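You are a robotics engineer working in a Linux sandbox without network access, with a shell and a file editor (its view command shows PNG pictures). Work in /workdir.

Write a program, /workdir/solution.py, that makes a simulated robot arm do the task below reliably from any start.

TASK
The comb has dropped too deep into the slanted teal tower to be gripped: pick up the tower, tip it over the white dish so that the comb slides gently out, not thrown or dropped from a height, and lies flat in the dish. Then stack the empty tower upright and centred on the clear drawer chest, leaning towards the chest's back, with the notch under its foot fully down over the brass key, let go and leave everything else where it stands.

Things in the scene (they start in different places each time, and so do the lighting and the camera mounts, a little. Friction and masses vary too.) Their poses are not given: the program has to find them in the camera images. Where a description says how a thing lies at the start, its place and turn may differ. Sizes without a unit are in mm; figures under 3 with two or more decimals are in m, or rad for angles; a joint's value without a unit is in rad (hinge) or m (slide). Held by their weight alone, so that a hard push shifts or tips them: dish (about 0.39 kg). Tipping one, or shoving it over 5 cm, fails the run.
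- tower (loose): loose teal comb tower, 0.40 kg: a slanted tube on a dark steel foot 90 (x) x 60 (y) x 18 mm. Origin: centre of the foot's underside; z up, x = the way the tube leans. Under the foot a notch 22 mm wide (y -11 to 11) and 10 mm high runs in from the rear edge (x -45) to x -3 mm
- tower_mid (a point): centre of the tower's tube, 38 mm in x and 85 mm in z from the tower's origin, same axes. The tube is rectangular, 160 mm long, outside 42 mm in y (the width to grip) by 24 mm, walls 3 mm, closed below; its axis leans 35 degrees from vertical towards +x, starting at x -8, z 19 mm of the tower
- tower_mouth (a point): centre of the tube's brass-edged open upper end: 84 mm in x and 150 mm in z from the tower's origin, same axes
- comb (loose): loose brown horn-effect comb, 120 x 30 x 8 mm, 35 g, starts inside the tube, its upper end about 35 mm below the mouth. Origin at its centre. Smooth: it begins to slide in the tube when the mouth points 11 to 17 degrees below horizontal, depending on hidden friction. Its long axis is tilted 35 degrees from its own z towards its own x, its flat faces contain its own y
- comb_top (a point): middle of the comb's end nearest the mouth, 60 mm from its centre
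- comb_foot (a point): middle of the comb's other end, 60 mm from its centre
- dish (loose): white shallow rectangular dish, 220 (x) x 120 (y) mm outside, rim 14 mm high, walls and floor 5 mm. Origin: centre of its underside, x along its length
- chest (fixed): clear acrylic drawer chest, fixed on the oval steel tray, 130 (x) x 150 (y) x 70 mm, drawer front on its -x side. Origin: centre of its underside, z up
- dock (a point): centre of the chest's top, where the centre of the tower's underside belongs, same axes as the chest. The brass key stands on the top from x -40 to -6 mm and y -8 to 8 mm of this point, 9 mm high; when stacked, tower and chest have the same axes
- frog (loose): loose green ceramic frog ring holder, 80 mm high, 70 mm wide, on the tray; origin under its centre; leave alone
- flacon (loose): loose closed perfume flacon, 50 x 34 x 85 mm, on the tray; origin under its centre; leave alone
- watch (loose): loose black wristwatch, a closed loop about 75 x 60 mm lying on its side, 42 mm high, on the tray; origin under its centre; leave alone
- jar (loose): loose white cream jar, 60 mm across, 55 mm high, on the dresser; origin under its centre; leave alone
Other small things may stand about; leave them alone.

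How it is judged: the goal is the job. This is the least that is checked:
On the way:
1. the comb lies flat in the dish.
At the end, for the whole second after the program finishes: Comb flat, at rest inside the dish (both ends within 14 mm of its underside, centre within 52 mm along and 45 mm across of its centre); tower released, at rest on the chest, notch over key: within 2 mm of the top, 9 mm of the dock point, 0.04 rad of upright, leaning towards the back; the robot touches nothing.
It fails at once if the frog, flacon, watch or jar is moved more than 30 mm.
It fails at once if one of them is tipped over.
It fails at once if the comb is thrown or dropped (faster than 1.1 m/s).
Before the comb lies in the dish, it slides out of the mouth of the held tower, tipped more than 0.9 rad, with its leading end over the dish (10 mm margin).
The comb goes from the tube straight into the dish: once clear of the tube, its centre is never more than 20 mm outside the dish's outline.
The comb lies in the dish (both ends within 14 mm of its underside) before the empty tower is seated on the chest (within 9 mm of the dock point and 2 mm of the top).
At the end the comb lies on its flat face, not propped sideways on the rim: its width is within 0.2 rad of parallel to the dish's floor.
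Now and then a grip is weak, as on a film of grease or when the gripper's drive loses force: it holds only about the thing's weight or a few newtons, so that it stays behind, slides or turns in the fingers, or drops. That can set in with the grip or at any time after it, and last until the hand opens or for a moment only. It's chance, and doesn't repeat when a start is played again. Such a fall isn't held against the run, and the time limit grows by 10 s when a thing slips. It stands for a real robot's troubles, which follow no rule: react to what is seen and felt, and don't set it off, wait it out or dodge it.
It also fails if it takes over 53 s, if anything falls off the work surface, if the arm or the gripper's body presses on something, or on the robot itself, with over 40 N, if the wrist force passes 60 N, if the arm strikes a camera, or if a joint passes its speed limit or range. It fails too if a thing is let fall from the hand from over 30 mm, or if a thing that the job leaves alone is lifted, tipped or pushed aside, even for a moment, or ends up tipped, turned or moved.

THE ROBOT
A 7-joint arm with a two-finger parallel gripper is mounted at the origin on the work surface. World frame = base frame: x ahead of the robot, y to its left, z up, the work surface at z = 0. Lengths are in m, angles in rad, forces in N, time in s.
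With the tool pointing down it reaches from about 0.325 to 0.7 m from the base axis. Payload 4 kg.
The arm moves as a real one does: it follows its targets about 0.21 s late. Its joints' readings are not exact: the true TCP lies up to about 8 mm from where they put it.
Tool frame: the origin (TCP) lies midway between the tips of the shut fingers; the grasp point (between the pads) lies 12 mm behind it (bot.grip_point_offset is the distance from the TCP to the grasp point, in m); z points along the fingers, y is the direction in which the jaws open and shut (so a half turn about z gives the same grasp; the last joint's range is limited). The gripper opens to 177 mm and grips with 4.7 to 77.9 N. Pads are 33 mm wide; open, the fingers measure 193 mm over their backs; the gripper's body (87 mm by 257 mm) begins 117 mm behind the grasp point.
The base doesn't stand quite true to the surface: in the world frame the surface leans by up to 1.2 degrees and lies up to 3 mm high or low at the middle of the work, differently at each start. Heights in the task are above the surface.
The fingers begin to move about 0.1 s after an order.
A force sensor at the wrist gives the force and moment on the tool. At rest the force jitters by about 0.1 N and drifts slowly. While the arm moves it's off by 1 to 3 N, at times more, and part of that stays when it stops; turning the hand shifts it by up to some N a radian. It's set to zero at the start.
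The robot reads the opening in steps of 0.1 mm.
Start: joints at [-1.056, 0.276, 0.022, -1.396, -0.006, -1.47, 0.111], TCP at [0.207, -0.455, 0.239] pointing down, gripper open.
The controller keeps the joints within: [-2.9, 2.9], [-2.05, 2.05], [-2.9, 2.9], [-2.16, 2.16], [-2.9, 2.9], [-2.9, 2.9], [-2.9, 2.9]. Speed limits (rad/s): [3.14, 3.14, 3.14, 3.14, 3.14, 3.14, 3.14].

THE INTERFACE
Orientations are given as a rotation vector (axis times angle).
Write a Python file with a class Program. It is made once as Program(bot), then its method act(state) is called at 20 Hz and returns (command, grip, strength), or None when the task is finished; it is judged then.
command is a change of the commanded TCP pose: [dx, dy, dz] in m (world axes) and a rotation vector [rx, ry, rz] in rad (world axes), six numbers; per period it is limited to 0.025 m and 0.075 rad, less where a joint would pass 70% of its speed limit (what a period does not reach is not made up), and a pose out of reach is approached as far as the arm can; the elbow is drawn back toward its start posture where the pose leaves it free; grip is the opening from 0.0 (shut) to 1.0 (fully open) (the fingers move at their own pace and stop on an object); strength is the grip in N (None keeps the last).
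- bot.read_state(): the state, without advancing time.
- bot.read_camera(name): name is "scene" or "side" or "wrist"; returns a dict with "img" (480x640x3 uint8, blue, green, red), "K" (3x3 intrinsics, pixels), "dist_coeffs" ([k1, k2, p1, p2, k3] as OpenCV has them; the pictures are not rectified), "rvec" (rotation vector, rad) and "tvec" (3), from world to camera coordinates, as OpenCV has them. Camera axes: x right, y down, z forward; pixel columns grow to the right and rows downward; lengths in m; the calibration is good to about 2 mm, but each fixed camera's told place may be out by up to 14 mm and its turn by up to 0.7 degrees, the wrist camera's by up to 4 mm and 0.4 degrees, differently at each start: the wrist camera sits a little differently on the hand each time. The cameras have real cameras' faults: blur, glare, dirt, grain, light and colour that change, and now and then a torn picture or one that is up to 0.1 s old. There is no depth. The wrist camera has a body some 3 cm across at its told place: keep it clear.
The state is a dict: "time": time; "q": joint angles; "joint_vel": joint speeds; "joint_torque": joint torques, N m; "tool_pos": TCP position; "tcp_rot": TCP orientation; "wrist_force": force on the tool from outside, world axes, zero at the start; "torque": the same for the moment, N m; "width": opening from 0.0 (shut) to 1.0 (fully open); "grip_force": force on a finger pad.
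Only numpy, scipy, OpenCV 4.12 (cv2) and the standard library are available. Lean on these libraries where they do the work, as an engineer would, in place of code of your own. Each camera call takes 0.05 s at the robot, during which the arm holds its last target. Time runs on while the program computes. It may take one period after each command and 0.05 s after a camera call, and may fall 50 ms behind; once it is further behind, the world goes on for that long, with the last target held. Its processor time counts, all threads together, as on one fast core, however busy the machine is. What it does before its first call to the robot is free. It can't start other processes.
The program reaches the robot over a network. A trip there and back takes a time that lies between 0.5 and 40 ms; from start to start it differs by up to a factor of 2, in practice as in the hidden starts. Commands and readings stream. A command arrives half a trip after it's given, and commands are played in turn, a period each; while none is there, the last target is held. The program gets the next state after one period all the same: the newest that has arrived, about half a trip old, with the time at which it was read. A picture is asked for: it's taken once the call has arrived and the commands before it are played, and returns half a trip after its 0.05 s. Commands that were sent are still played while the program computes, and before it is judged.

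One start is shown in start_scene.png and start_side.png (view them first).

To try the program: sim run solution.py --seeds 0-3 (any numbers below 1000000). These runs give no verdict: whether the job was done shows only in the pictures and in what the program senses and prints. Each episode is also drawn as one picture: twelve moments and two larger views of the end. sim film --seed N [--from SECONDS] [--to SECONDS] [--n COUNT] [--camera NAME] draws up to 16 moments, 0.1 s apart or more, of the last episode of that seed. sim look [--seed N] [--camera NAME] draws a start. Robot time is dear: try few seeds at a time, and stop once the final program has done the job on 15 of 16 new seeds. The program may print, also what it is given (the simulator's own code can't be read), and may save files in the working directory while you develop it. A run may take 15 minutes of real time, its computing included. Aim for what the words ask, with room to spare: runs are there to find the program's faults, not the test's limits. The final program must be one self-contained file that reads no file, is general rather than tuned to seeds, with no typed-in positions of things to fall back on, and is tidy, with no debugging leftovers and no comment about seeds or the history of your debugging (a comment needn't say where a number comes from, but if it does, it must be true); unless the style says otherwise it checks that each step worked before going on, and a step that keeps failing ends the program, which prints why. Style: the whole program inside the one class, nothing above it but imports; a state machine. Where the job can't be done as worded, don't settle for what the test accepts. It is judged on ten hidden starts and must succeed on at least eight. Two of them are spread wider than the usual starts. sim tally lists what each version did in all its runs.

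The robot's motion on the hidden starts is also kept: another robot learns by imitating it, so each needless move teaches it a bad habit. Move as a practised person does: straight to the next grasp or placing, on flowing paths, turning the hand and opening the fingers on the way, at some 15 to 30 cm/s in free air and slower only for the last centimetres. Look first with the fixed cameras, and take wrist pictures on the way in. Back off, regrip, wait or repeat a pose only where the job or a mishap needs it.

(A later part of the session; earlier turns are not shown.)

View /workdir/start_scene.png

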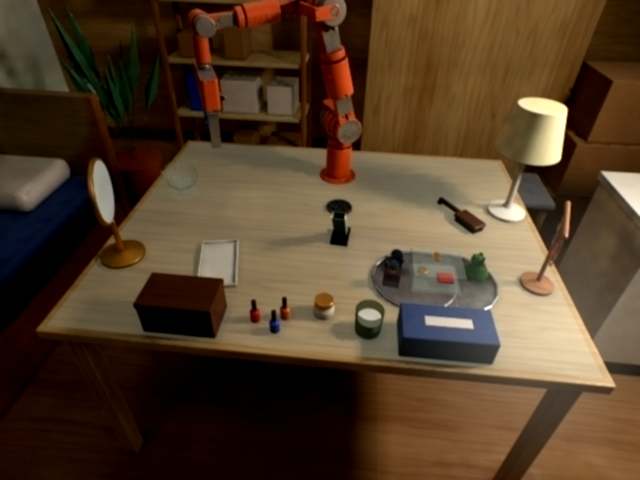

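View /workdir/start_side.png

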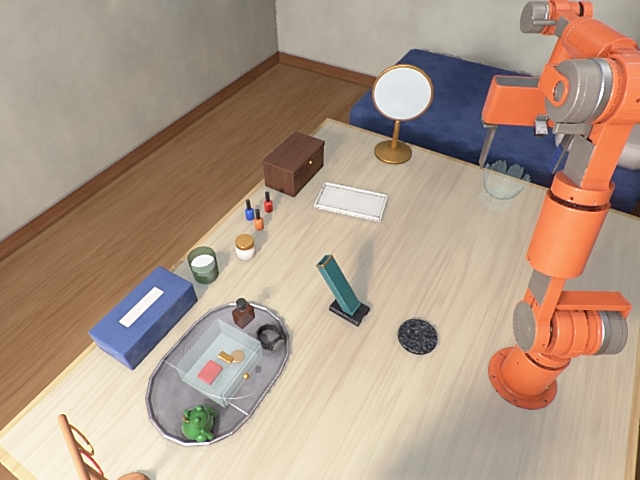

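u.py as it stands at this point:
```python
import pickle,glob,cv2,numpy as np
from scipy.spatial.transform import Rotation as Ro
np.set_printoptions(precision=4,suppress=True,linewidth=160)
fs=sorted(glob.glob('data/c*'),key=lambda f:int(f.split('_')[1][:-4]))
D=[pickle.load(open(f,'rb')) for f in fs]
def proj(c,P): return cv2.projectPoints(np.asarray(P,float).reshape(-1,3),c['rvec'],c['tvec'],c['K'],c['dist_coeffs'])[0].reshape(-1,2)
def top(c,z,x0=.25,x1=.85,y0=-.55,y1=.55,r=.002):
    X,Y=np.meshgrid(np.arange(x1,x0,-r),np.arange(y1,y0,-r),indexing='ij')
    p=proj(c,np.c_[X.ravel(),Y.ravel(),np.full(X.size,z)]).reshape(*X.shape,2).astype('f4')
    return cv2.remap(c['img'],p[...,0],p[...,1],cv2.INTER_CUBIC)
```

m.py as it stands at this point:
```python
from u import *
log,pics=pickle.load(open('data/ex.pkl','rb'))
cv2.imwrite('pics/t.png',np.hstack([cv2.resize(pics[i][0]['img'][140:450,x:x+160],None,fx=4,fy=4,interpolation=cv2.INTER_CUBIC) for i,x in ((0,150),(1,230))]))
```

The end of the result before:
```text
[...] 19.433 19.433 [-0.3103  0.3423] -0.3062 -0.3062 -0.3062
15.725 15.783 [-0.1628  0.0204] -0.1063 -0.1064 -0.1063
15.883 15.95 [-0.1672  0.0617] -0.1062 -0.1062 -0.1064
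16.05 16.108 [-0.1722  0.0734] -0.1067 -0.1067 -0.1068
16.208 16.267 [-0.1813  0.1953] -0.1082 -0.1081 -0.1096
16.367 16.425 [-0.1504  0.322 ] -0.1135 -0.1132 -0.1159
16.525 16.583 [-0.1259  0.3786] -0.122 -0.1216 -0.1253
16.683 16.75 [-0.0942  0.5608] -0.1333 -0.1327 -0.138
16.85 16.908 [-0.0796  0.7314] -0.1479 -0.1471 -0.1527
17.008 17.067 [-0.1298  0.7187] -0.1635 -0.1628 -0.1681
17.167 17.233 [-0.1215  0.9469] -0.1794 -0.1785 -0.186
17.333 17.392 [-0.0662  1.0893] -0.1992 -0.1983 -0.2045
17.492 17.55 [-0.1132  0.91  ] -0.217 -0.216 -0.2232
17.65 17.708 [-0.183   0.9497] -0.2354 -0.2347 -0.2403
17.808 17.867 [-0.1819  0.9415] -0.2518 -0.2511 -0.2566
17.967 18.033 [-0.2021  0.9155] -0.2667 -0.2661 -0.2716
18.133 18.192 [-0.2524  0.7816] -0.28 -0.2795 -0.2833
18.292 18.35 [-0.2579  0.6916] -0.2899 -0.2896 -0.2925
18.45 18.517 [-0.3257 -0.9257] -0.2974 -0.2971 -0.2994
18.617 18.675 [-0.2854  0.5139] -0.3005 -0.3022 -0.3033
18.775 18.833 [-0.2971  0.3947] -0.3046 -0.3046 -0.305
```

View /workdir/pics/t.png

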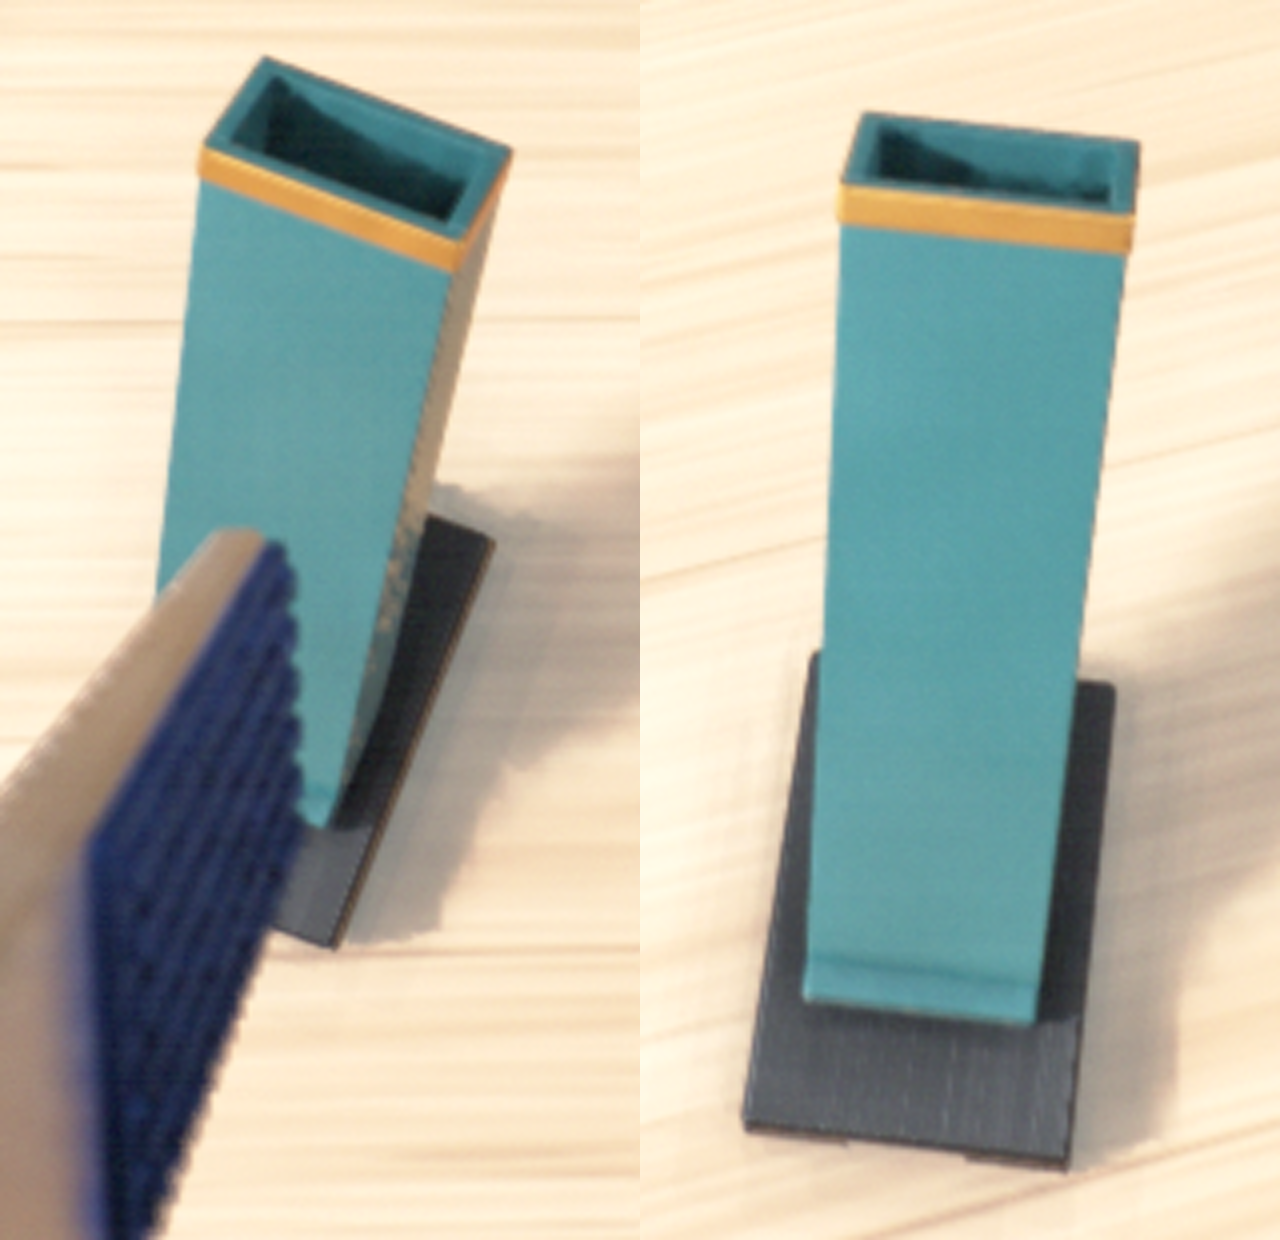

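```bash
cd /workdir; cat > head.py <<'E'
import itertools
from collections import deque

import cv2
import numpy as np
from scipy.spatial.transform import Rotation


class Program:
    """Tips the comb out of the tower into the dish, then seats the tower on the chest.

    Poses are 4x4 matrices. The state machine is in the last section: each state is a generator that
    yields one command per period and returns the next state.
    """

    # The tower, in its own frame.
    LEAN = np.radians(35)
    TUBE_START = np.array([-0.008, 0.0, 0.019])
    TUBE_LENGTH = 0.160
    TUBE_WIDTH = 0.042

    # Blue, green, red weights that make a part brighter than its surroundings.
    TEAL, DARK, BRASS, RED = (0, 1, -1), (-0.2, -0.3, -0.5), (-1, 0.8, 0.2), (0, -1, 1)

    # The area searched for things: x from, x to, y from, y to, and the cell size.
    AREA = (0.22, 0.85, -0.60, 0.60)
    CELL = 0.003

E
cat > vis.py <<'E'
    # ---------------------------------------------------------------- geometry

    @staticmethod
    def pose(position=(0, 0, 0), yaw=0.0, pitch=0.0, roll=0.0):
        matrix = np.eye(4)
        matrix[:3, :3] = Rotation.from_euler("ZYX", [yaw, pitch, roll]).as_matrix()
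        matrix[:3, 3] = position
        return matrix

    @staticmethod
    def from_vectors(position, rotvec):
        matrix = np.eye(4)
        matrix[:3, :3] = cv2.Rodrigues(np.asarray(rotvec, float))[0]
        matrix[:3, 3] = np.ravel(position)
        return matrix

    @staticmethod
    def apply(pose, points):
        return np.asarray(points) @ pose[:3, :3].T + pose[:3, 3]

    @staticmethod
    def heading(pose):
        """Yaw of a pose's x-z plane, however far the pose is pitched."""
        return np.arctan2(-pose[0, 1], pose[1, 1])

    @staticmethod
    def box(*ranges):
        return np.array(list(itertools.product(*ranges)), float)

    def on_tube(self, points):
        """Tube coordinates (across its thickness, across its width, along it) to the tower's frame."""
        return self.apply(self.pose(self.TUBE_START, pitch=self.LEAN), points)

    def build_models(self):
        """A model is a list of convex parts (corner points, colour weights), the nearer parts first."""
        tube = self.on_tube(self.box((-0.012, 0.012), (-0.021, 0.021), (0.0, self.TUBE_LENGTH)))
        tube[:, 2] = np.maximum(tube[:, 2], 0.018)
        tube = np.vstack([tube, self.box((-0.022,), (-0.021, 0.021), (0.018, 0.022))])
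        band = self.on_tube(self.box((-0.0123,), (-0.0213, 0.0213), (0.154, self.TUBE_LENGTH)))
        foot = self.box((-0.0447, 0.0447), (-0.0297, 0.0297), (0.0, 0.018))
        self.tower_model = [(band, self.BRASS), (tube, self.TEAL), (foot, self.DARK)]

        # Measured from the dock point: the key, and the red pad and the coin that lie in the drawer.
        key = self.box((-0.0393, -0.0067), (-0.0073, 0.0073), (0.0, 0.0083))
        pad = self.box((-0.0094, 0.0294), (0.0056, 0.0544), (-0.054, -0.0465))
        coin = np.array([(-0.020 + 0.016 * np.cos(a), -0.035 + 0.016 * np.sin(a), z)
                         for a in np.arange(16) * np.pi / 8 for z in (-0.051, -0.049)])
        self.chest_model = [(key, self.BRASS), (pad, self.RED), (coin, self.BRASS)]

        outer = self.box((-0.110, 0.110), (-0.060, 0.060), (0.013,))
        inner = self.box((-0.105, 0.105), (-0.055, 0.055), (0.013,))
        self.dish_model = [(outer, None)]

    # ---------------------------------------------------------------- vision

    def make_view(self, shot):
        return {"img": shot["img"].astype(np.float32), "K": np.asarray(shot["K"], float),
                "dist": np.asarray(shot["dist_coeffs"], float),
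                "camera": self.from_vectors(shot["tvec"], shot["rvec"]), "hidden": None}

    def project(self, view, points):
        local = self.apply(view["camera"], points)
        xy = local[..., :2] / np.maximum(local[..., 2:], 0.01)
        r2 = np.minimum((xy ** 2).sum(-1, keepdims=True), 1.0)
        k1, k2, _, _, k3 = view["dist"]
        return xy * (1 + r2 * (k1 + r2 * (k2 + r2 * k3))) * np.diag(view["K"])[:2] + view["K"][:2, 2]

    @staticmethod
    def sample(image, pixels):
        return cv2.remap(image, pixels.astype(np.float32), None, cv2.INTER_LINEAR, borderMode=cv2.BORDER_REPLICATE)

    def draw(self, mask, view, points, value=1, margin=0):
        """Fills the silhouette of a convex solid, grown by a margin in pixels."""
        hull = cv2.convexHull(np.round(self.project(view, points)).astype(np.int32))
        cv2.fillConvexPoly(mask, hull, value)
        if margin:
            cv2.polylines(mask, [hull], True, value, 2 * margin)

    def plan_view(self, view, height):
        """The picture redrawn from above for a level plane, rows along x and columns along y."""
        x0, x1, y0, y1 = self.AREA
        x, y = np.meshgrid(np.arange(x0, x1, self.CELL), np.arange(y0, y1, self.CELL), indexing="ij")
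        return self.sample(view["img"], self.project(view, np.dstack([x, y, np.full_like(x, height)])))

    def cell_position(self, row, column, height):
        return np.array([self.AREA[0] + row * self.CELL, self.AREA[2] + column * self.CELL, height])

    @staticmethod
    def shifted(image, rows, columns):
        """Each cell takes the value found at the given offset from it."""
        shift = np.float32([[1, 0, -columns], [0, 1, -rows]])
        return cv2.warpAffine(image, shift, image.shape[::-1], flags=cv2.INTER_NEAREST)

    @staticmethod
    def teal_mask(image):
        blue, green, red = cv2.split(cv2.GaussianBlur(image, (0, 0), 1.0))
        lead = np.minimum(green, blue) - red - 0.6 * np.abs(green - blue)
        return (lead > 0.10 * green + 4).astype(np.uint8)

    def find_tower(self, view):
        """The upright tower whose tube and foot cover the teal and the dark pixels best."""
        height = 0.088
        count, _, stats, centres = cv2.connectedComponentsWithStats(self.teal_mask(self.plan_view(view, height)))
        if count < 2:
            return None
        column, row = centres[1 + np.argmax(stats[1:, cv2.CC_STAT_AREA])]
        middle = self.cell_position(row, column, height)
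        teal = self.teal_mask(view["img"]).astype(np.float32)
        grey = view["img"].mean(2)
        dark = (grey < 0.45 * np.median(grey)).astype(np.float32)
        tube = self.on_tube(self.box((-0.012, 0.012), (-0.015, 0, 0.015), np.linspace(0.015, 0.145, 12)))
        foot = self.box(np.linspace(-0.04, 0.04, 7), (-0.026, 0.026), (0.008, 0.018))
        nudges = self.box(np.linspace(-0.015, 0.015, 7), np.linspace(-0.015, 0.015, 7), (0,))[:, None]
        best_score, best = 0.9, None
        for yaw in np.radians(np.arange(-180, 180, 5)):
            tower = self.pose(middle * (1, 1, 0), yaw) @ self.pose((-0.040, 0, 0))
            score = self.sample(teal, self.project(view, self.apply(tower, tube) + nudges)).mean(1)
            score += 0.5 * self.sample(np.maximum(dark, 0.5 * teal), self.project(view, self.apply(tower, foot) + nudges)).mean(1)
            if score.max() > best_score:
                best_score, best = score.max(), self.pose(nudges[score.argmax(), 0]) @ tower
        self.q = best_score
        return best

    def find_dish(self, view):
        """The dish-sized rectangle with an edge on all four sides and a pale, even inside."""
        plan = np.log(self.plan_view(view, 0.012) + 20)
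        pale = plan[..., 0] - np.median(plan[..., 0])
        half_x, half_y = 0.108 / self.CELL, 0.058 / self.CELL
        rows, columns = pale.shape
        size = int(np.hypot(rows, columns))
        best_score, best = 0.0, None
        for degrees in range(-90, 90, 4):
            turn = cv2.getRotationMatrix2D((columns / 2, rows / 2), -degrees, 1.0)
            turn[:, 2] += (size - columns) / 2, (size - rows) / 2
            image = cv2.warpAffine(pale, turn, (size, size), borderValue=-2.0)
            ends = cv2.blur(np.minimum(np.abs(cv2.Sobel(image, -1, 0, 1)), 0.6), (int(1.8 * half_y), 3))
            sides = cv2.blur(np.minimum(np.abs(cv2.Sobel(image, -1, 1, 0)), 0.6), (3, int(1.8 * half_x)))
            inside = (int(1.5 * half_y), int(1.7 * half_x))
            score = np.minimum(np.minimum(self.shifted(ends, half_x, 0), self.shifted(ends, -half_x, 0)),
                               np.minimum(self.shifted(sides, 0, half_y), self.shifted(sides, 0, -half_y)))
            score -= cv2.blur(np.maximum(ends, sides), inside) - 0.5 * np.minimum(cv2.blur(image, inside), 0.1)
            _, peak, _, spot = cv2.minMaxLoc(score)
            if peak > best_score:
                column, row = cv2.invertAffineTransform(turn) @ (*spot, 1)
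                best_score, best = peak, self.pose(self.cell_position(row, column, 0.0), np.radians(degrees))
        self.q = best_score
        return best

    def find_chest(self, view):
        """The dock pose at which the pad, the coin, the key and the knob all stand out from the steel tray."""
        height = 0.075
        marks = [((0.010, 0.030, -0.047), self.RED, 0.030), ((-0.020, -0.035, -0.049), self.BRASS, 0.020),
                 ((-0.023, 0.0, 0.007), self.BRASS, 0.014), ((-0.074, 0.0, -0.034), self.BRASS, 0.009)]
        maps = []
        for place, colour, size in marks:
            plan = self.plan_view(view, height + place[2])
            tint = plan @ np.float32(colour) / (plan.mean(2) + 30)
            spot = cv2.GaussianBlur(tint, (0, 0), 0.3 * size / self.CELL)
            around = cv2.medianBlur(np.clip(128 + 200 * tint, 0, 255).astype(np.uint8), 27)
            maps.append(np.sqrt(np.clip(cv2.dilate(spot, None) - (around - np.float32(128)) / 200, 0, 0.25)))
        best_score, best = 1.0, None
        for yaw in np.radians(np.arange(-180, 180, 4)):
            offsets = self.apply(self.pose(yaw=yaw), [mark[0] for mark in marks]) / self.CELL
            found = [self.shifted(m, *offset[:2]) for m, offset in zip(maps, offsets)]
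            score = cv2.blur(sum(found) + np.minimum.reduce(found[:3]), (3, 3))
            _, peak, _, (column, row) = cv2.minMaxLoc(score)
            if peak > best_score:
                best_score, best = peak, self.pose(self.cell_position(row, column, height), yaw)
        self.q = best_score
        return best

    def match_outline(self, view, model, pose, reach):
        """Looks for the parts' outlines within reach pixels of where the pose puts them.

        Returns the matched points (model frame), their outward normals and their pixels in the picture,
        and how many points were looked for.
        """
        hidden = np.zeros(view["img"].shape[:2], np.uint8) if view["hidden"] is None else view["hidden"].copy()
        offsets = np.arange(-reach - 1, reach + 1.5, 0.5)
        matches, wanted = [], 0
        for corners, colour in model:
            pixels = self.project(view, self.apply(pose, corners))
            start = cv2.convexHull(pixels.astype(np.float32), returnPoints=False)[:, 0]
            end = np.roll(start, -1)
            along = pixels[end] - pixels[start]
            lengths = np.linalg.norm(along, axis=1)
            steps = np.arange(1.0, lengths.sum(), max(2.0, lengths.sum() / 120))
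            edge = np.searchsorted(np.cumsum(lengths), steps)
            share = 1 - (np.cumsum(lengths)[edge] - steps) / lengths[edge]
            points = corners[start[edge]] + share[:, None] * (corners[end[edge]] - corners[start[edge]])
            normals = along[edge, ::-1] * (1, -1) / lengths[edge, None]
            spots = self.project(view, self.apply(pose, points))
            seen = (spots > 3).all(1) & (spots < np.array(hidden.shape[::-1]) - 4).all(1)
            seen[seen] = hidden[tuple(spots[seen, ::-1].astype(int).T)] == 0
            self.draw(hidden, view, self.apply(pose, corners), margin=2)
            if not seen.any():
                continue
            points, normals, spots = points[seen], normals[seen], spots[seen]
            profile = self.sample(view["img"], spots[:, None] + offsets[:, None] * normals[:, None])
            fall = profile[:, :-4] - profile[:, 4:]
            fall = np.abs(fall).mean(2) if colour is None else fall @ np.float32(colour)
            peak = (fall * (1 - 0.3 * (offsets[2:-2] / reach) ** 2)).argmax(1)[:, None]
            top = np.take_along_axis(fall, peak, 1)
            weight = np.maximum(fall - 0.6 * top, 0) * (np.abs(np.arange(fall.shape[1]) - peak) < 6)
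            shift = weight @ offsets[2:-2] / (weight.sum(1) + 1e-9)
            good = top[:, 0] > max(4.0, 0.25 * np.percentile(top, 80))
            matches.append(np.c_[points, normals, spots + shift[:, None] * normals][good])
            wanted += len(points)
        return np.vstack(matches + [np.zeros((0, 7))]), wanted

    def fit(self, model, prior, spread, views, reaches, start=None):
        """Fits a pose to the outlines in the views, held to the prior by its spread (shift, turn; own axes).

        Returns the pose and the share of the outline that agrees with it.
        """
        pose = (prior if start is None else start).copy()
        nudges = [self.from_vectors(step[:3], step[3:]) for step in 1e-5 * np.eye(6)]
        for reach in reaches:
            found = [self.match_outline(view, model, pose, reach) for view in views]

            def misses(trial):
                return np.concatenate([((self.project(view, self.apply(trial, m[:, :3])) - m[:, 5:]) * m[:, 3:5]).sum(1)
                                       for view, (m, _) in zip(views, found)])

            miss = misses(pose)
            slope = np.stack([(misses(pose @ nudge) - miss) / 1e-5 for nudge in nudges], 1)
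            away = np.linalg.inv(prior) @ pose
            away = np.r_[away[:3, 3], cv2.Rodrigues(away[:3, :3])[0][:, 0]]
            stiffness = 1 / np.square(spread)
            step = np.zeros(6)
            for scale in np.geomspace(reach, max(0.7, reach / 8), 6):
                weight = 0.3 / (1 + ((miss + slope @ step) / scale) ** 2) / max(scale, 1.0) ** 2
                step = -np.linalg.solve(slope.T * weight @ slope + np.diag(stiffness),
                                        slope.T * weight @ miss + stiffness * away)
            pose = pose @ self.from_vectors(step[:3], step[3:])
        agreeing = np.count_nonzero(np.abs(miss + slope @ step) < 1.5)
        return pose, agreeing / max(sum(wanted for _, wanted in found), 40)

E
cat > tv.py <<'E'
from u import *
import time
cv2.setNumThreads(1)
exec(open('head.py').read()+open('vis.py').read())
p=Program();p.build_models()
def show(im,v,model,T,s=1,col=(255,0,255)):
    for c,_ in model:
        h=cv2.convexHull(((p.project(v,p.apply(T,c))+.5)*s).astype('i4'));cv2.polylines(im,[h],True,col,1)
ims=[]
for d in D:
  for cam in ('scene','side'):
    v=p.make_view(d[cam]);im=cv2.resize(d[cam]['img'],None,fx=1.5,fy=1.5);o=cam[:5].ljust(6)
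    for f,m in ((p.find_tower,p.tower_model),(p.find_dish,p.dish_model),(p.find_chest,p.chest_model)):
        t=time.time();p.q=0;T=f(v);t=time.time()-t
        if T is None:o+=' | none %.2f'%p.q;continue
        T2,q=p.fit(m,T,[.02,.02,.001,.001,.001,.2],[v],(5,3,2))
        o+=' | %.3f %.3f %5.2f (%5.2f) s%.2f q%.2f %dms'%(*T2[:2,3],p.heading(T2),p.heading(T),p.q,q,t*1e3);show(im,v,m,T2,1.5)
    print(o)
  ims.append(im[250:700,190:680])
cv2.imwrite('pics/t.png',np.vstack([np.hstack(ims[i:i+4]) for i in range(0,12,4)]))
E
python3 tv.py
```

View /workdir/pics/t.png

```text
scene  | none 0.90 | 0.502 -0.285  0.16 ( 0.17) s0.47 q0.79 563ms | 0.539 0.380 -0.05 (-0.21) s2.18 q0.98 441ms
side   | 0.451 0.046 -0.38 (-0.44) s1.31 q0.95 213ms | 0.512 -0.262  0.16 ( 0.10) s0.43 q0.98 541ms | 0.567 0.372 -0.09 ( 0.07) s2.49 q0.99 344ms
scene  | 0.714 -0.118 -0.50 (-0.61) s1.17 q0.23 190ms | 0.603 0.265  0.22 ( 0.10) s0.22 q0.94 567ms | 0.617 -0.169  0.05 ( 0.21) s2.22 q0.94 387ms
side   | 0.538 0.062 -0.33 (-0.52) s1.14 q0.95 176ms | 0.579 0.267  0.23 ( 0.24) s0.50 q0.82 515ms | 0.591 -0.171 -0.00 (-0.07) s2.48 q1.00 355ms
scene  | none 0.90 | 0.558 -0.310 -0.30 (-0.24) s0.30 q0.92 556ms | 0.601 0.406 -2.40 (-2.09) s2.39 q0.62 387ms
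side   | 0.534 0.059  1.90 ( 1.83) s1.14 q0.34 194ms | 0.558 -0.307 -0.32 (-0.38) s0.41 q0.97 488ms | 0.619 0.347 -0.20 (-0.07) s2.47 q1.00 362ms
scene  | none 0.90 | 0.564 -0.359 -0.17 (-0.10) s0.31 q0.89 496ms | 0.591 0.363 -0.15 (-0.28) s2.20 q0.95 350ms
side   | none 0.90 | 0.581 -0.340 -0.21 (-0.24) s0.40 q0.86 554ms | 0.608 0.363 -0.19 (-0.21) s2.38 q0.99 345ms
scene  | none 0.90 | 0.545 0.158 -0.31 (-0.31) s0.38 q0.82 527ms | 0.597 -0.339 -0.01 ( 0.28) s2.25 q0.96 349ms
side   | 0.540 -0.039 -0.28 (-0.35) s1.12 q0.94 178ms | 0.548 0.168 -0.31 (-0.38) s0.18 q0.67 518ms | 0.591 -0.317 -0.10 (-0.07) s2.30 q0.98 352ms
scene  | none 0.90 | 0.583 0.317 -0.23 (-0.24) s0.48 q0.79 483ms | 0.574 -0.351  0.08 ( 0.28) s2.13 q0.92 348ms
side   | none 0.90 | 0.568 0.325 -0.25 (-0.24) s0.51 q0.98 531ms | 0.561 -0.360 -0.02 (-0.07) s2.23 q1.00 385ms
scene  | none 0.90 | 0.593 0.278 -0.17 (-0.17) s0.28 q0.85 497ms | 0.528 -0.196  0.26 ( 0.28) s2.16 q0.94 366ms
side   | 0.582 0.096  0.44 ( 0.44) s1.14 q0.95 179ms | 0.599 0.285 -0.18 (-0.17) s0.39 q0.93 532ms | 0.525 -0.190  0.18 ( 0.14) s2.45 q1.00 357ms
scene  | none 0.00 | 0.606 0.325  0.22 ( 0.10) s0.37 q0.90 480ms | 0.787 -0.049 -2.35 (-2.51) s2.16 q0.43 340ms
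side   | 0.589 0.004 -0.13 (-0.17) s1.21 q0.96 193ms | 0.631 0.317  0.24 ( 0.31) s0.32 q0.87 525ms | 0.559 -0.278 -0.20 (-0.14) s2.37 q1.00 337ms
scene  | none 0.90 | 0.759 0.523 -1.01 (-1.01) s0.12 q0.37 530ms | 0.583 0.436 -2.13 (-1.75) s2.29 q0.59 366ms
side   | 0.539 0.109 -0.41 (-0.44) s1.37 q0.93 197ms | 0.595 -0.290 -0.07 (-0.03) s0.38 q0.98 478ms | 0.557 0.362  0.02 ( 0.21) s2.50 q0.99 385ms
scene  | none 0.00 | 0.533 0.335  0.35 ( 0.52) s0.20 q0.61 517ms | 0.533 -0.213  0.02 ( 0.21) s2.18 q0.96 350ms
side   | 0.497 0.089 -0.20 (-0.26) s1.09 q0.96 181ms | 0.532 0.357  0.30 ( 0.31) s0.47 q0.97 532ms | 0.530 -0.189 -0.05 (-0.07) s2.47 q1.00 388ms
scene  | none 0.90 | 0.611 -0.284  0.20 ( 0.24) s0.38 q0.67 509ms | 0.585 0.320 -0.10 (-0.21) s2.31 q1.00 351ms
side   | 0.568 -0.034 -0.04 (-0.00) s1.19 q0.97 182ms | 0.595 -0.269  0.25 ( 0.24) s0.36 q0.91 529ms | 0.582 0.321 -0.11 ( 0.07) s1.94 q0.99 353ms
scene  | none 0.00 | 0.645 -0.297 -0.24 (-0.31) s0.25 q0.78 517ms | 0.491 0.440 -2.41 (-2.23) s2.32 q0.58 357ms
side   | none 0.90 | 0.651 -0.284 -0.25 (-0.31) s0.41 q0.86 537ms | 0.502 0.395 -0.14 ( 0.07) s2.49 q1.00 323ms
```

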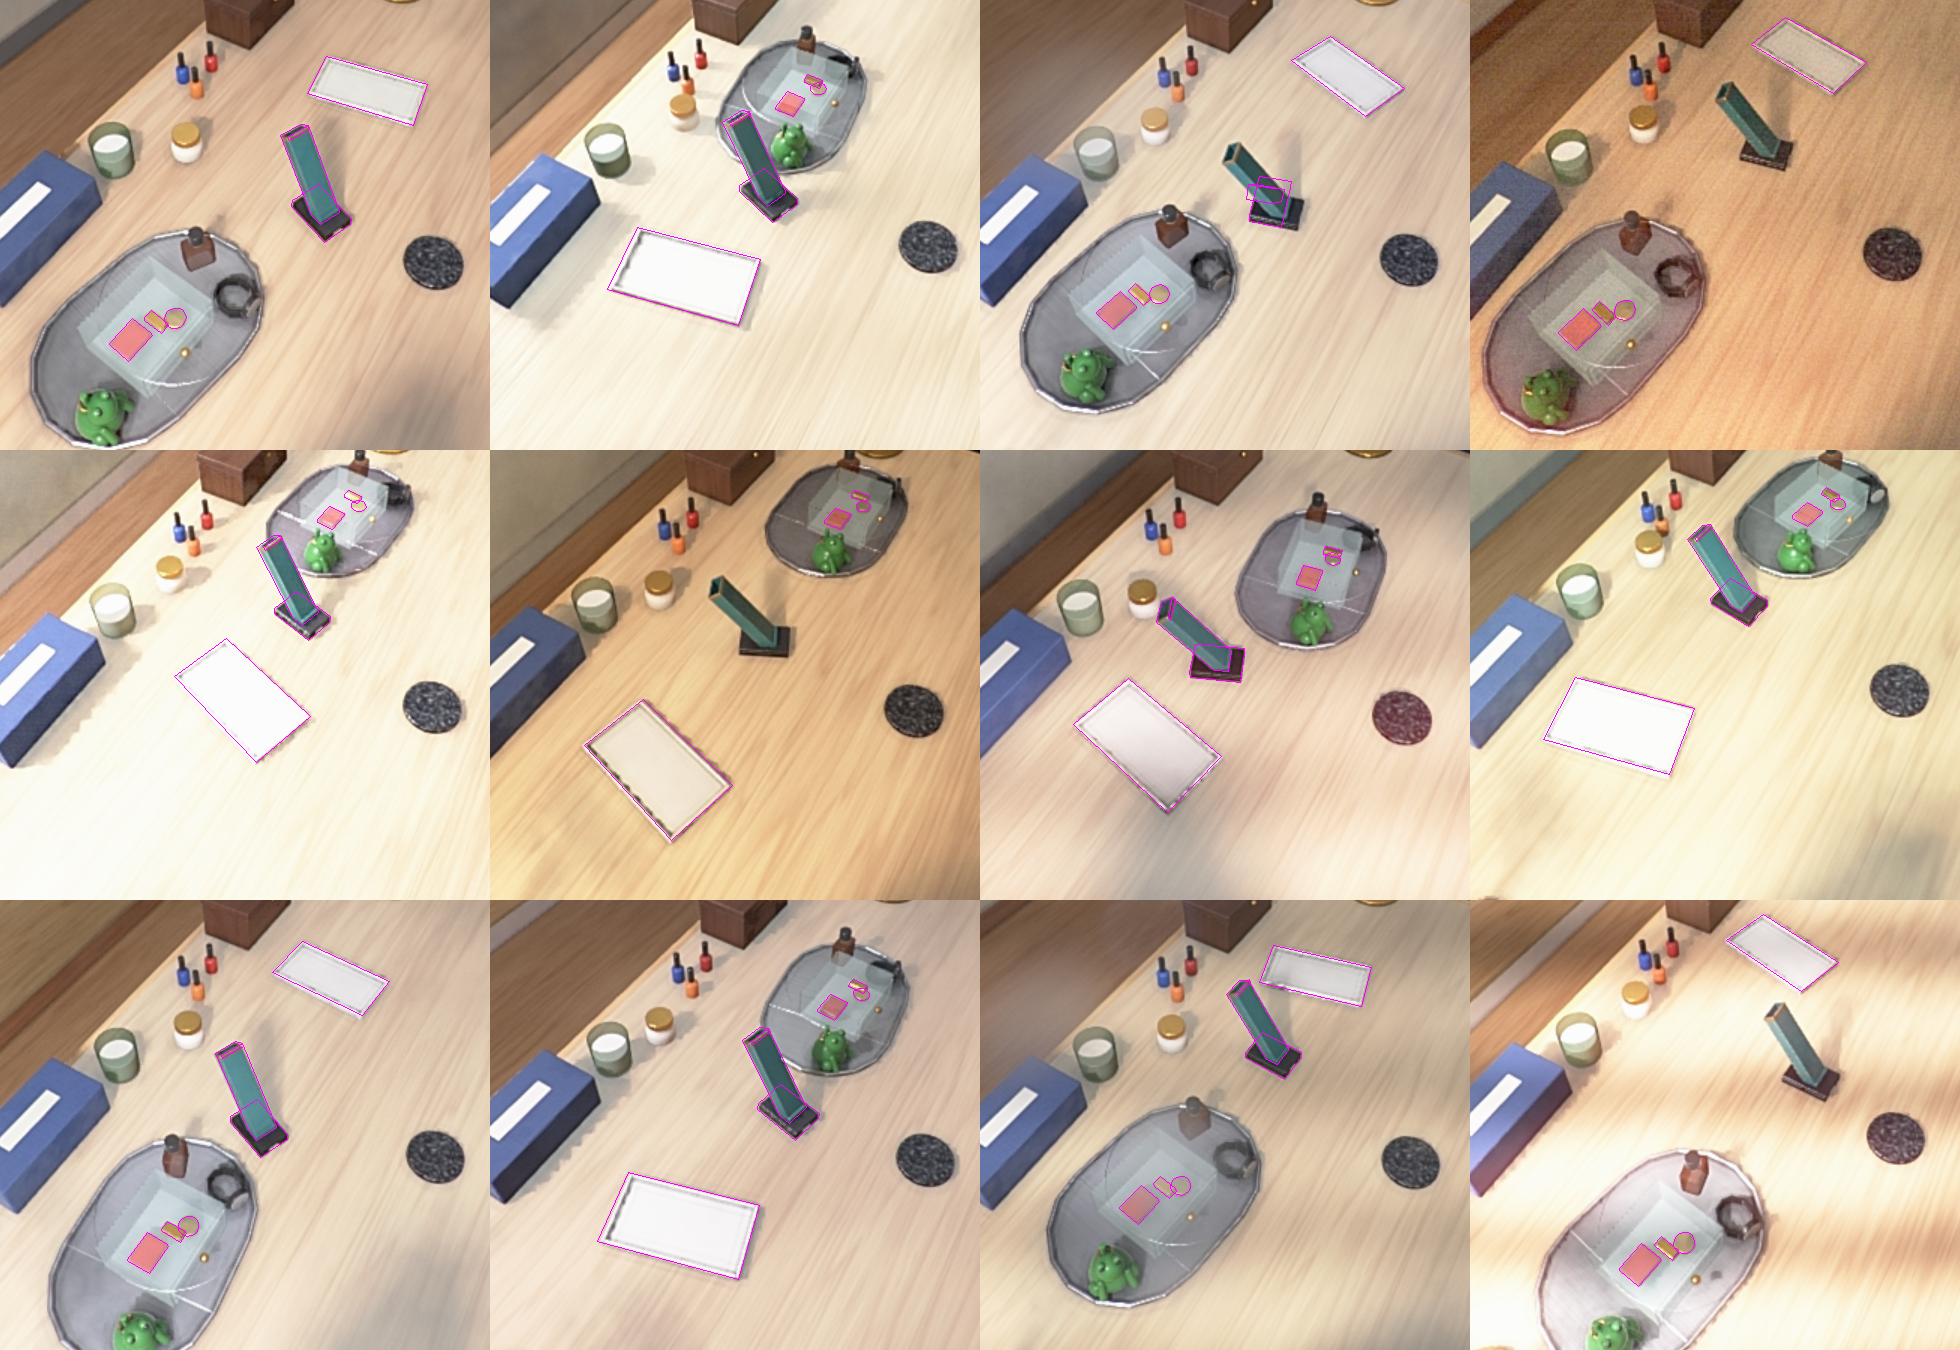

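```bash
cd /workdir; python3 - <<'E'
import re
s=open('vis.py').read()
a=s.index("    @staticmethod\n    def teal_mask");b=s.index("    def find_dish")
s=s[:a]+'''    def tower_colours(self, view):
        """How teal and how dark each pixel is, from 0 to 1, judged against the dresser's top."""
        table = np.median(self.plan_view(view, 0.0, stride=6).reshape(-1, 3), axis=0)
        relative = np.log((cv2.GaussianBlur(view["img"], (0, 0), 0.8) + 10) / (table + 10))
        blue, green, red = cv2.split(relative)
        teal = np.minimum(green, blue) - red - 2 * np.maximum(np.abs(blue - green - 0.12) - 0.2, 0)
        return np.clip((teal - 0.15) / 0.2, 0, 1), np.clip((-0.5 - red) / 0.3, 0, 1)

    def find_tower(self, view):
        """The upright tower whose tube and foot cover the teal and the dark pixels best."""
        height = 0.088
        teal, dark = self.tower_colours(view)
        plan = self.plan_view(dict(view, img=teal * dark), height)
        _, _, stats, centres = cv2.connectedComponentsWithStats((plan > 0.3).astype(np.uint8))
        tube = self.on_tube(self.box((-0.010, 0.010), (-0.018, 0.018), np.linspace(0.015, 0.15, 9)))
        foot = self.box(np.linspace(-0.04, 0.04, 5), (-0.026, 0.026), (0.012,))
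        beyond = self.on_tube(self.box((0.0,), (-0.05, 0.05), np.linspace(0.09, 0.16, 4)))
        nudges = self.box(np.linspace(-0.03, 0.03, 11), np.linspace(-0.03, 0.03, 11), (0,))[:, None]
        parts = [(tube, teal + 0.5 * dark), (foot, dark), (beyond, -0.7 * teal)]
        best_score, best = 1.2, None
        for column, row in centres[1 + np.argsort(-stats[1:, cv2.CC_STAT_AREA])[:2]]:
            for yaw in np.radians(np.arange(-180, 180, 8)):
                tower = self.pose(self.cell_position(row, column, 0.0), yaw) @ self.pose((-0.040, 0, 0))
                score = sum(self.sample(image, self.project(view, self.apply(tower, points) + nudges)).mean(1)
                            for points, image in parts)
                if score.max() > best_score:
                    best_score, best = score.max(), self.pose(nudges[score.argmax(), 0]) @ tower
        self.q = best_score
        return best

'''+s[b:]
s=s.replace("def plan_view(self, view, height):","def plan_view(self, view, height, stride=1):").replace("np.arange(x0, x1, self.CELL), np.arange(y0, y1, self.CELL)","np.arange(x0, x1, stride * self.CELL), np.arange(y0, y1, stride * self.CELL)")
s=s.replace("cv2.dilate(spot, None) - (around - np.float32(128)) / 200, 0, 0.25","spot - (around - np.float32(128)) / 200, 0, 0.5").replace("np.arange(-180, 180, 4)","np.arange(-180, 180, 6)").replace("range(-90, 90, 4)","range(-90, 90, 5)")
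open('vis.py','w').write(s)
E
sed -i 's/CELL = 0.003/CELL = 0.004/' head.py; sed -i 's/, 27)/, 21)/' vis.py; sed -i "s/('scene','side')/('side',)/" tv.py; cat >> tv.py <<'E'
ims=[(np.dstack([*(lambda a:(a[0],a[0],a[1]))(p.tower_colours(p.make_view(d['side'])))])*255)[100:480,60:460] for d in D]
cv2.imwrite('pics/z.png',np.vstack([np.hstack(ims[i:i+4]) for i in range(0,12,4)]).astype('u1'))
E
python3 tv.py
```

View /workdir/pics/z.png

```text
side   | 0.451 0.046 -0.38 (-0.35) s2.21 q0.95 275ms | 0.512 -0.262  0.17 ( 0.17) s0.43 q0.99 257ms | 0.567 0.372 -0.09 (-0.00) s2.64 q0.99 150ms
side   | 0.562 0.032  1.98 ( 2.02) s2.01 q0.29 153ms | 0.578 0.267  0.24 ( 0.26) s0.43 q0.82 258ms | 0.591 -0.171  0.00 (-0.00) s2.58 q1.00 143ms
side   | 0.507 0.053  1.78 ( 1.88) s2.15 q0.38 240ms | 0.558 -0.307 -0.32 (-0.35) s0.41 q0.96 240ms | 0.619 0.347 -0.20 (-0.21) s2.60 q1.00 136ms
side   | 0.539 -0.063  0.22 ( 0.21) s1.95 q0.95 242ms | 0.581 -0.340 -0.20 (-0.17) s0.38 q0.88 261ms | 0.608 0.363 -0.19 (-0.10) s2.52 q0.99 154ms
side   | 0.540 -0.039 -0.28 (-0.21) s1.81 q0.94 145ms | 0.548 0.169 -0.31 (-0.26) s0.22 q0.66 251ms | 0.591 -0.317 -0.10 (-0.10) s2.32 q0.98 142ms
side   | 0.546 0.025  0.46 ( 0.49) s2.10 q0.94 230ms | 0.568 0.325 -0.25 (-0.26) s0.49 q0.97 248ms | 0.561 -0.360 -0.01 (-0.00) s2.38 q1.00 144ms
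side   | 0.587 0.086  1.81 ( 1.88) s2.00 q0.26 245ms | 0.599 0.285 -0.19 (-0.26) s0.35 q0.95 269ms | 0.525 -0.190  0.19 ( 0.21) s2.65 q1.00 150ms
side   | 0.589 0.004 -0.13 (-0.07) s2.09 q0.95 236ms | 0.631 0.317  0.24 ( 0.17) s0.33 q0.87 255ms | 0.559 -0.278 -0.20 (-0.10) s2.53 q1.00 143ms
side   | 0.539 0.109 -0.40 (-0.35) s2.12 q0.94 259ms | 0.595 -0.290 -0.07 (-0.09) s0.43 q0.97 260ms | 0.557 0.362  0.02 ( 0.10) s2.68 q0.99 151ms
side   | 0.497 0.089 -0.20 (-0.21) s2.05 q0.96 259ms | 0.522 0.354  0.30 ( 0.26) s0.40 q0.97 267ms | 0.530 -0.189 -0.04 (-0.00) s2.57 q1.00 149ms
side   | 0.568 -0.034 -0.05 (-0.07) s2.15 q0.97 242ms | 0.596 -0.269  0.26 ( 0.35) s0.30 q0.88 254ms | 0.582 0.321 -0.12 (-0.00) s1.87 q0.97 150ms
side   | 0.436 -0.031  1.57 ( 1.61) s1.31 q0.37 285ms | 0.651 -0.284 -0.25 (-0.26) s0.44 q0.87 252ms | 0.502 0.395 -0.14 (-0.10) s2.58 q1.00 154ms
```

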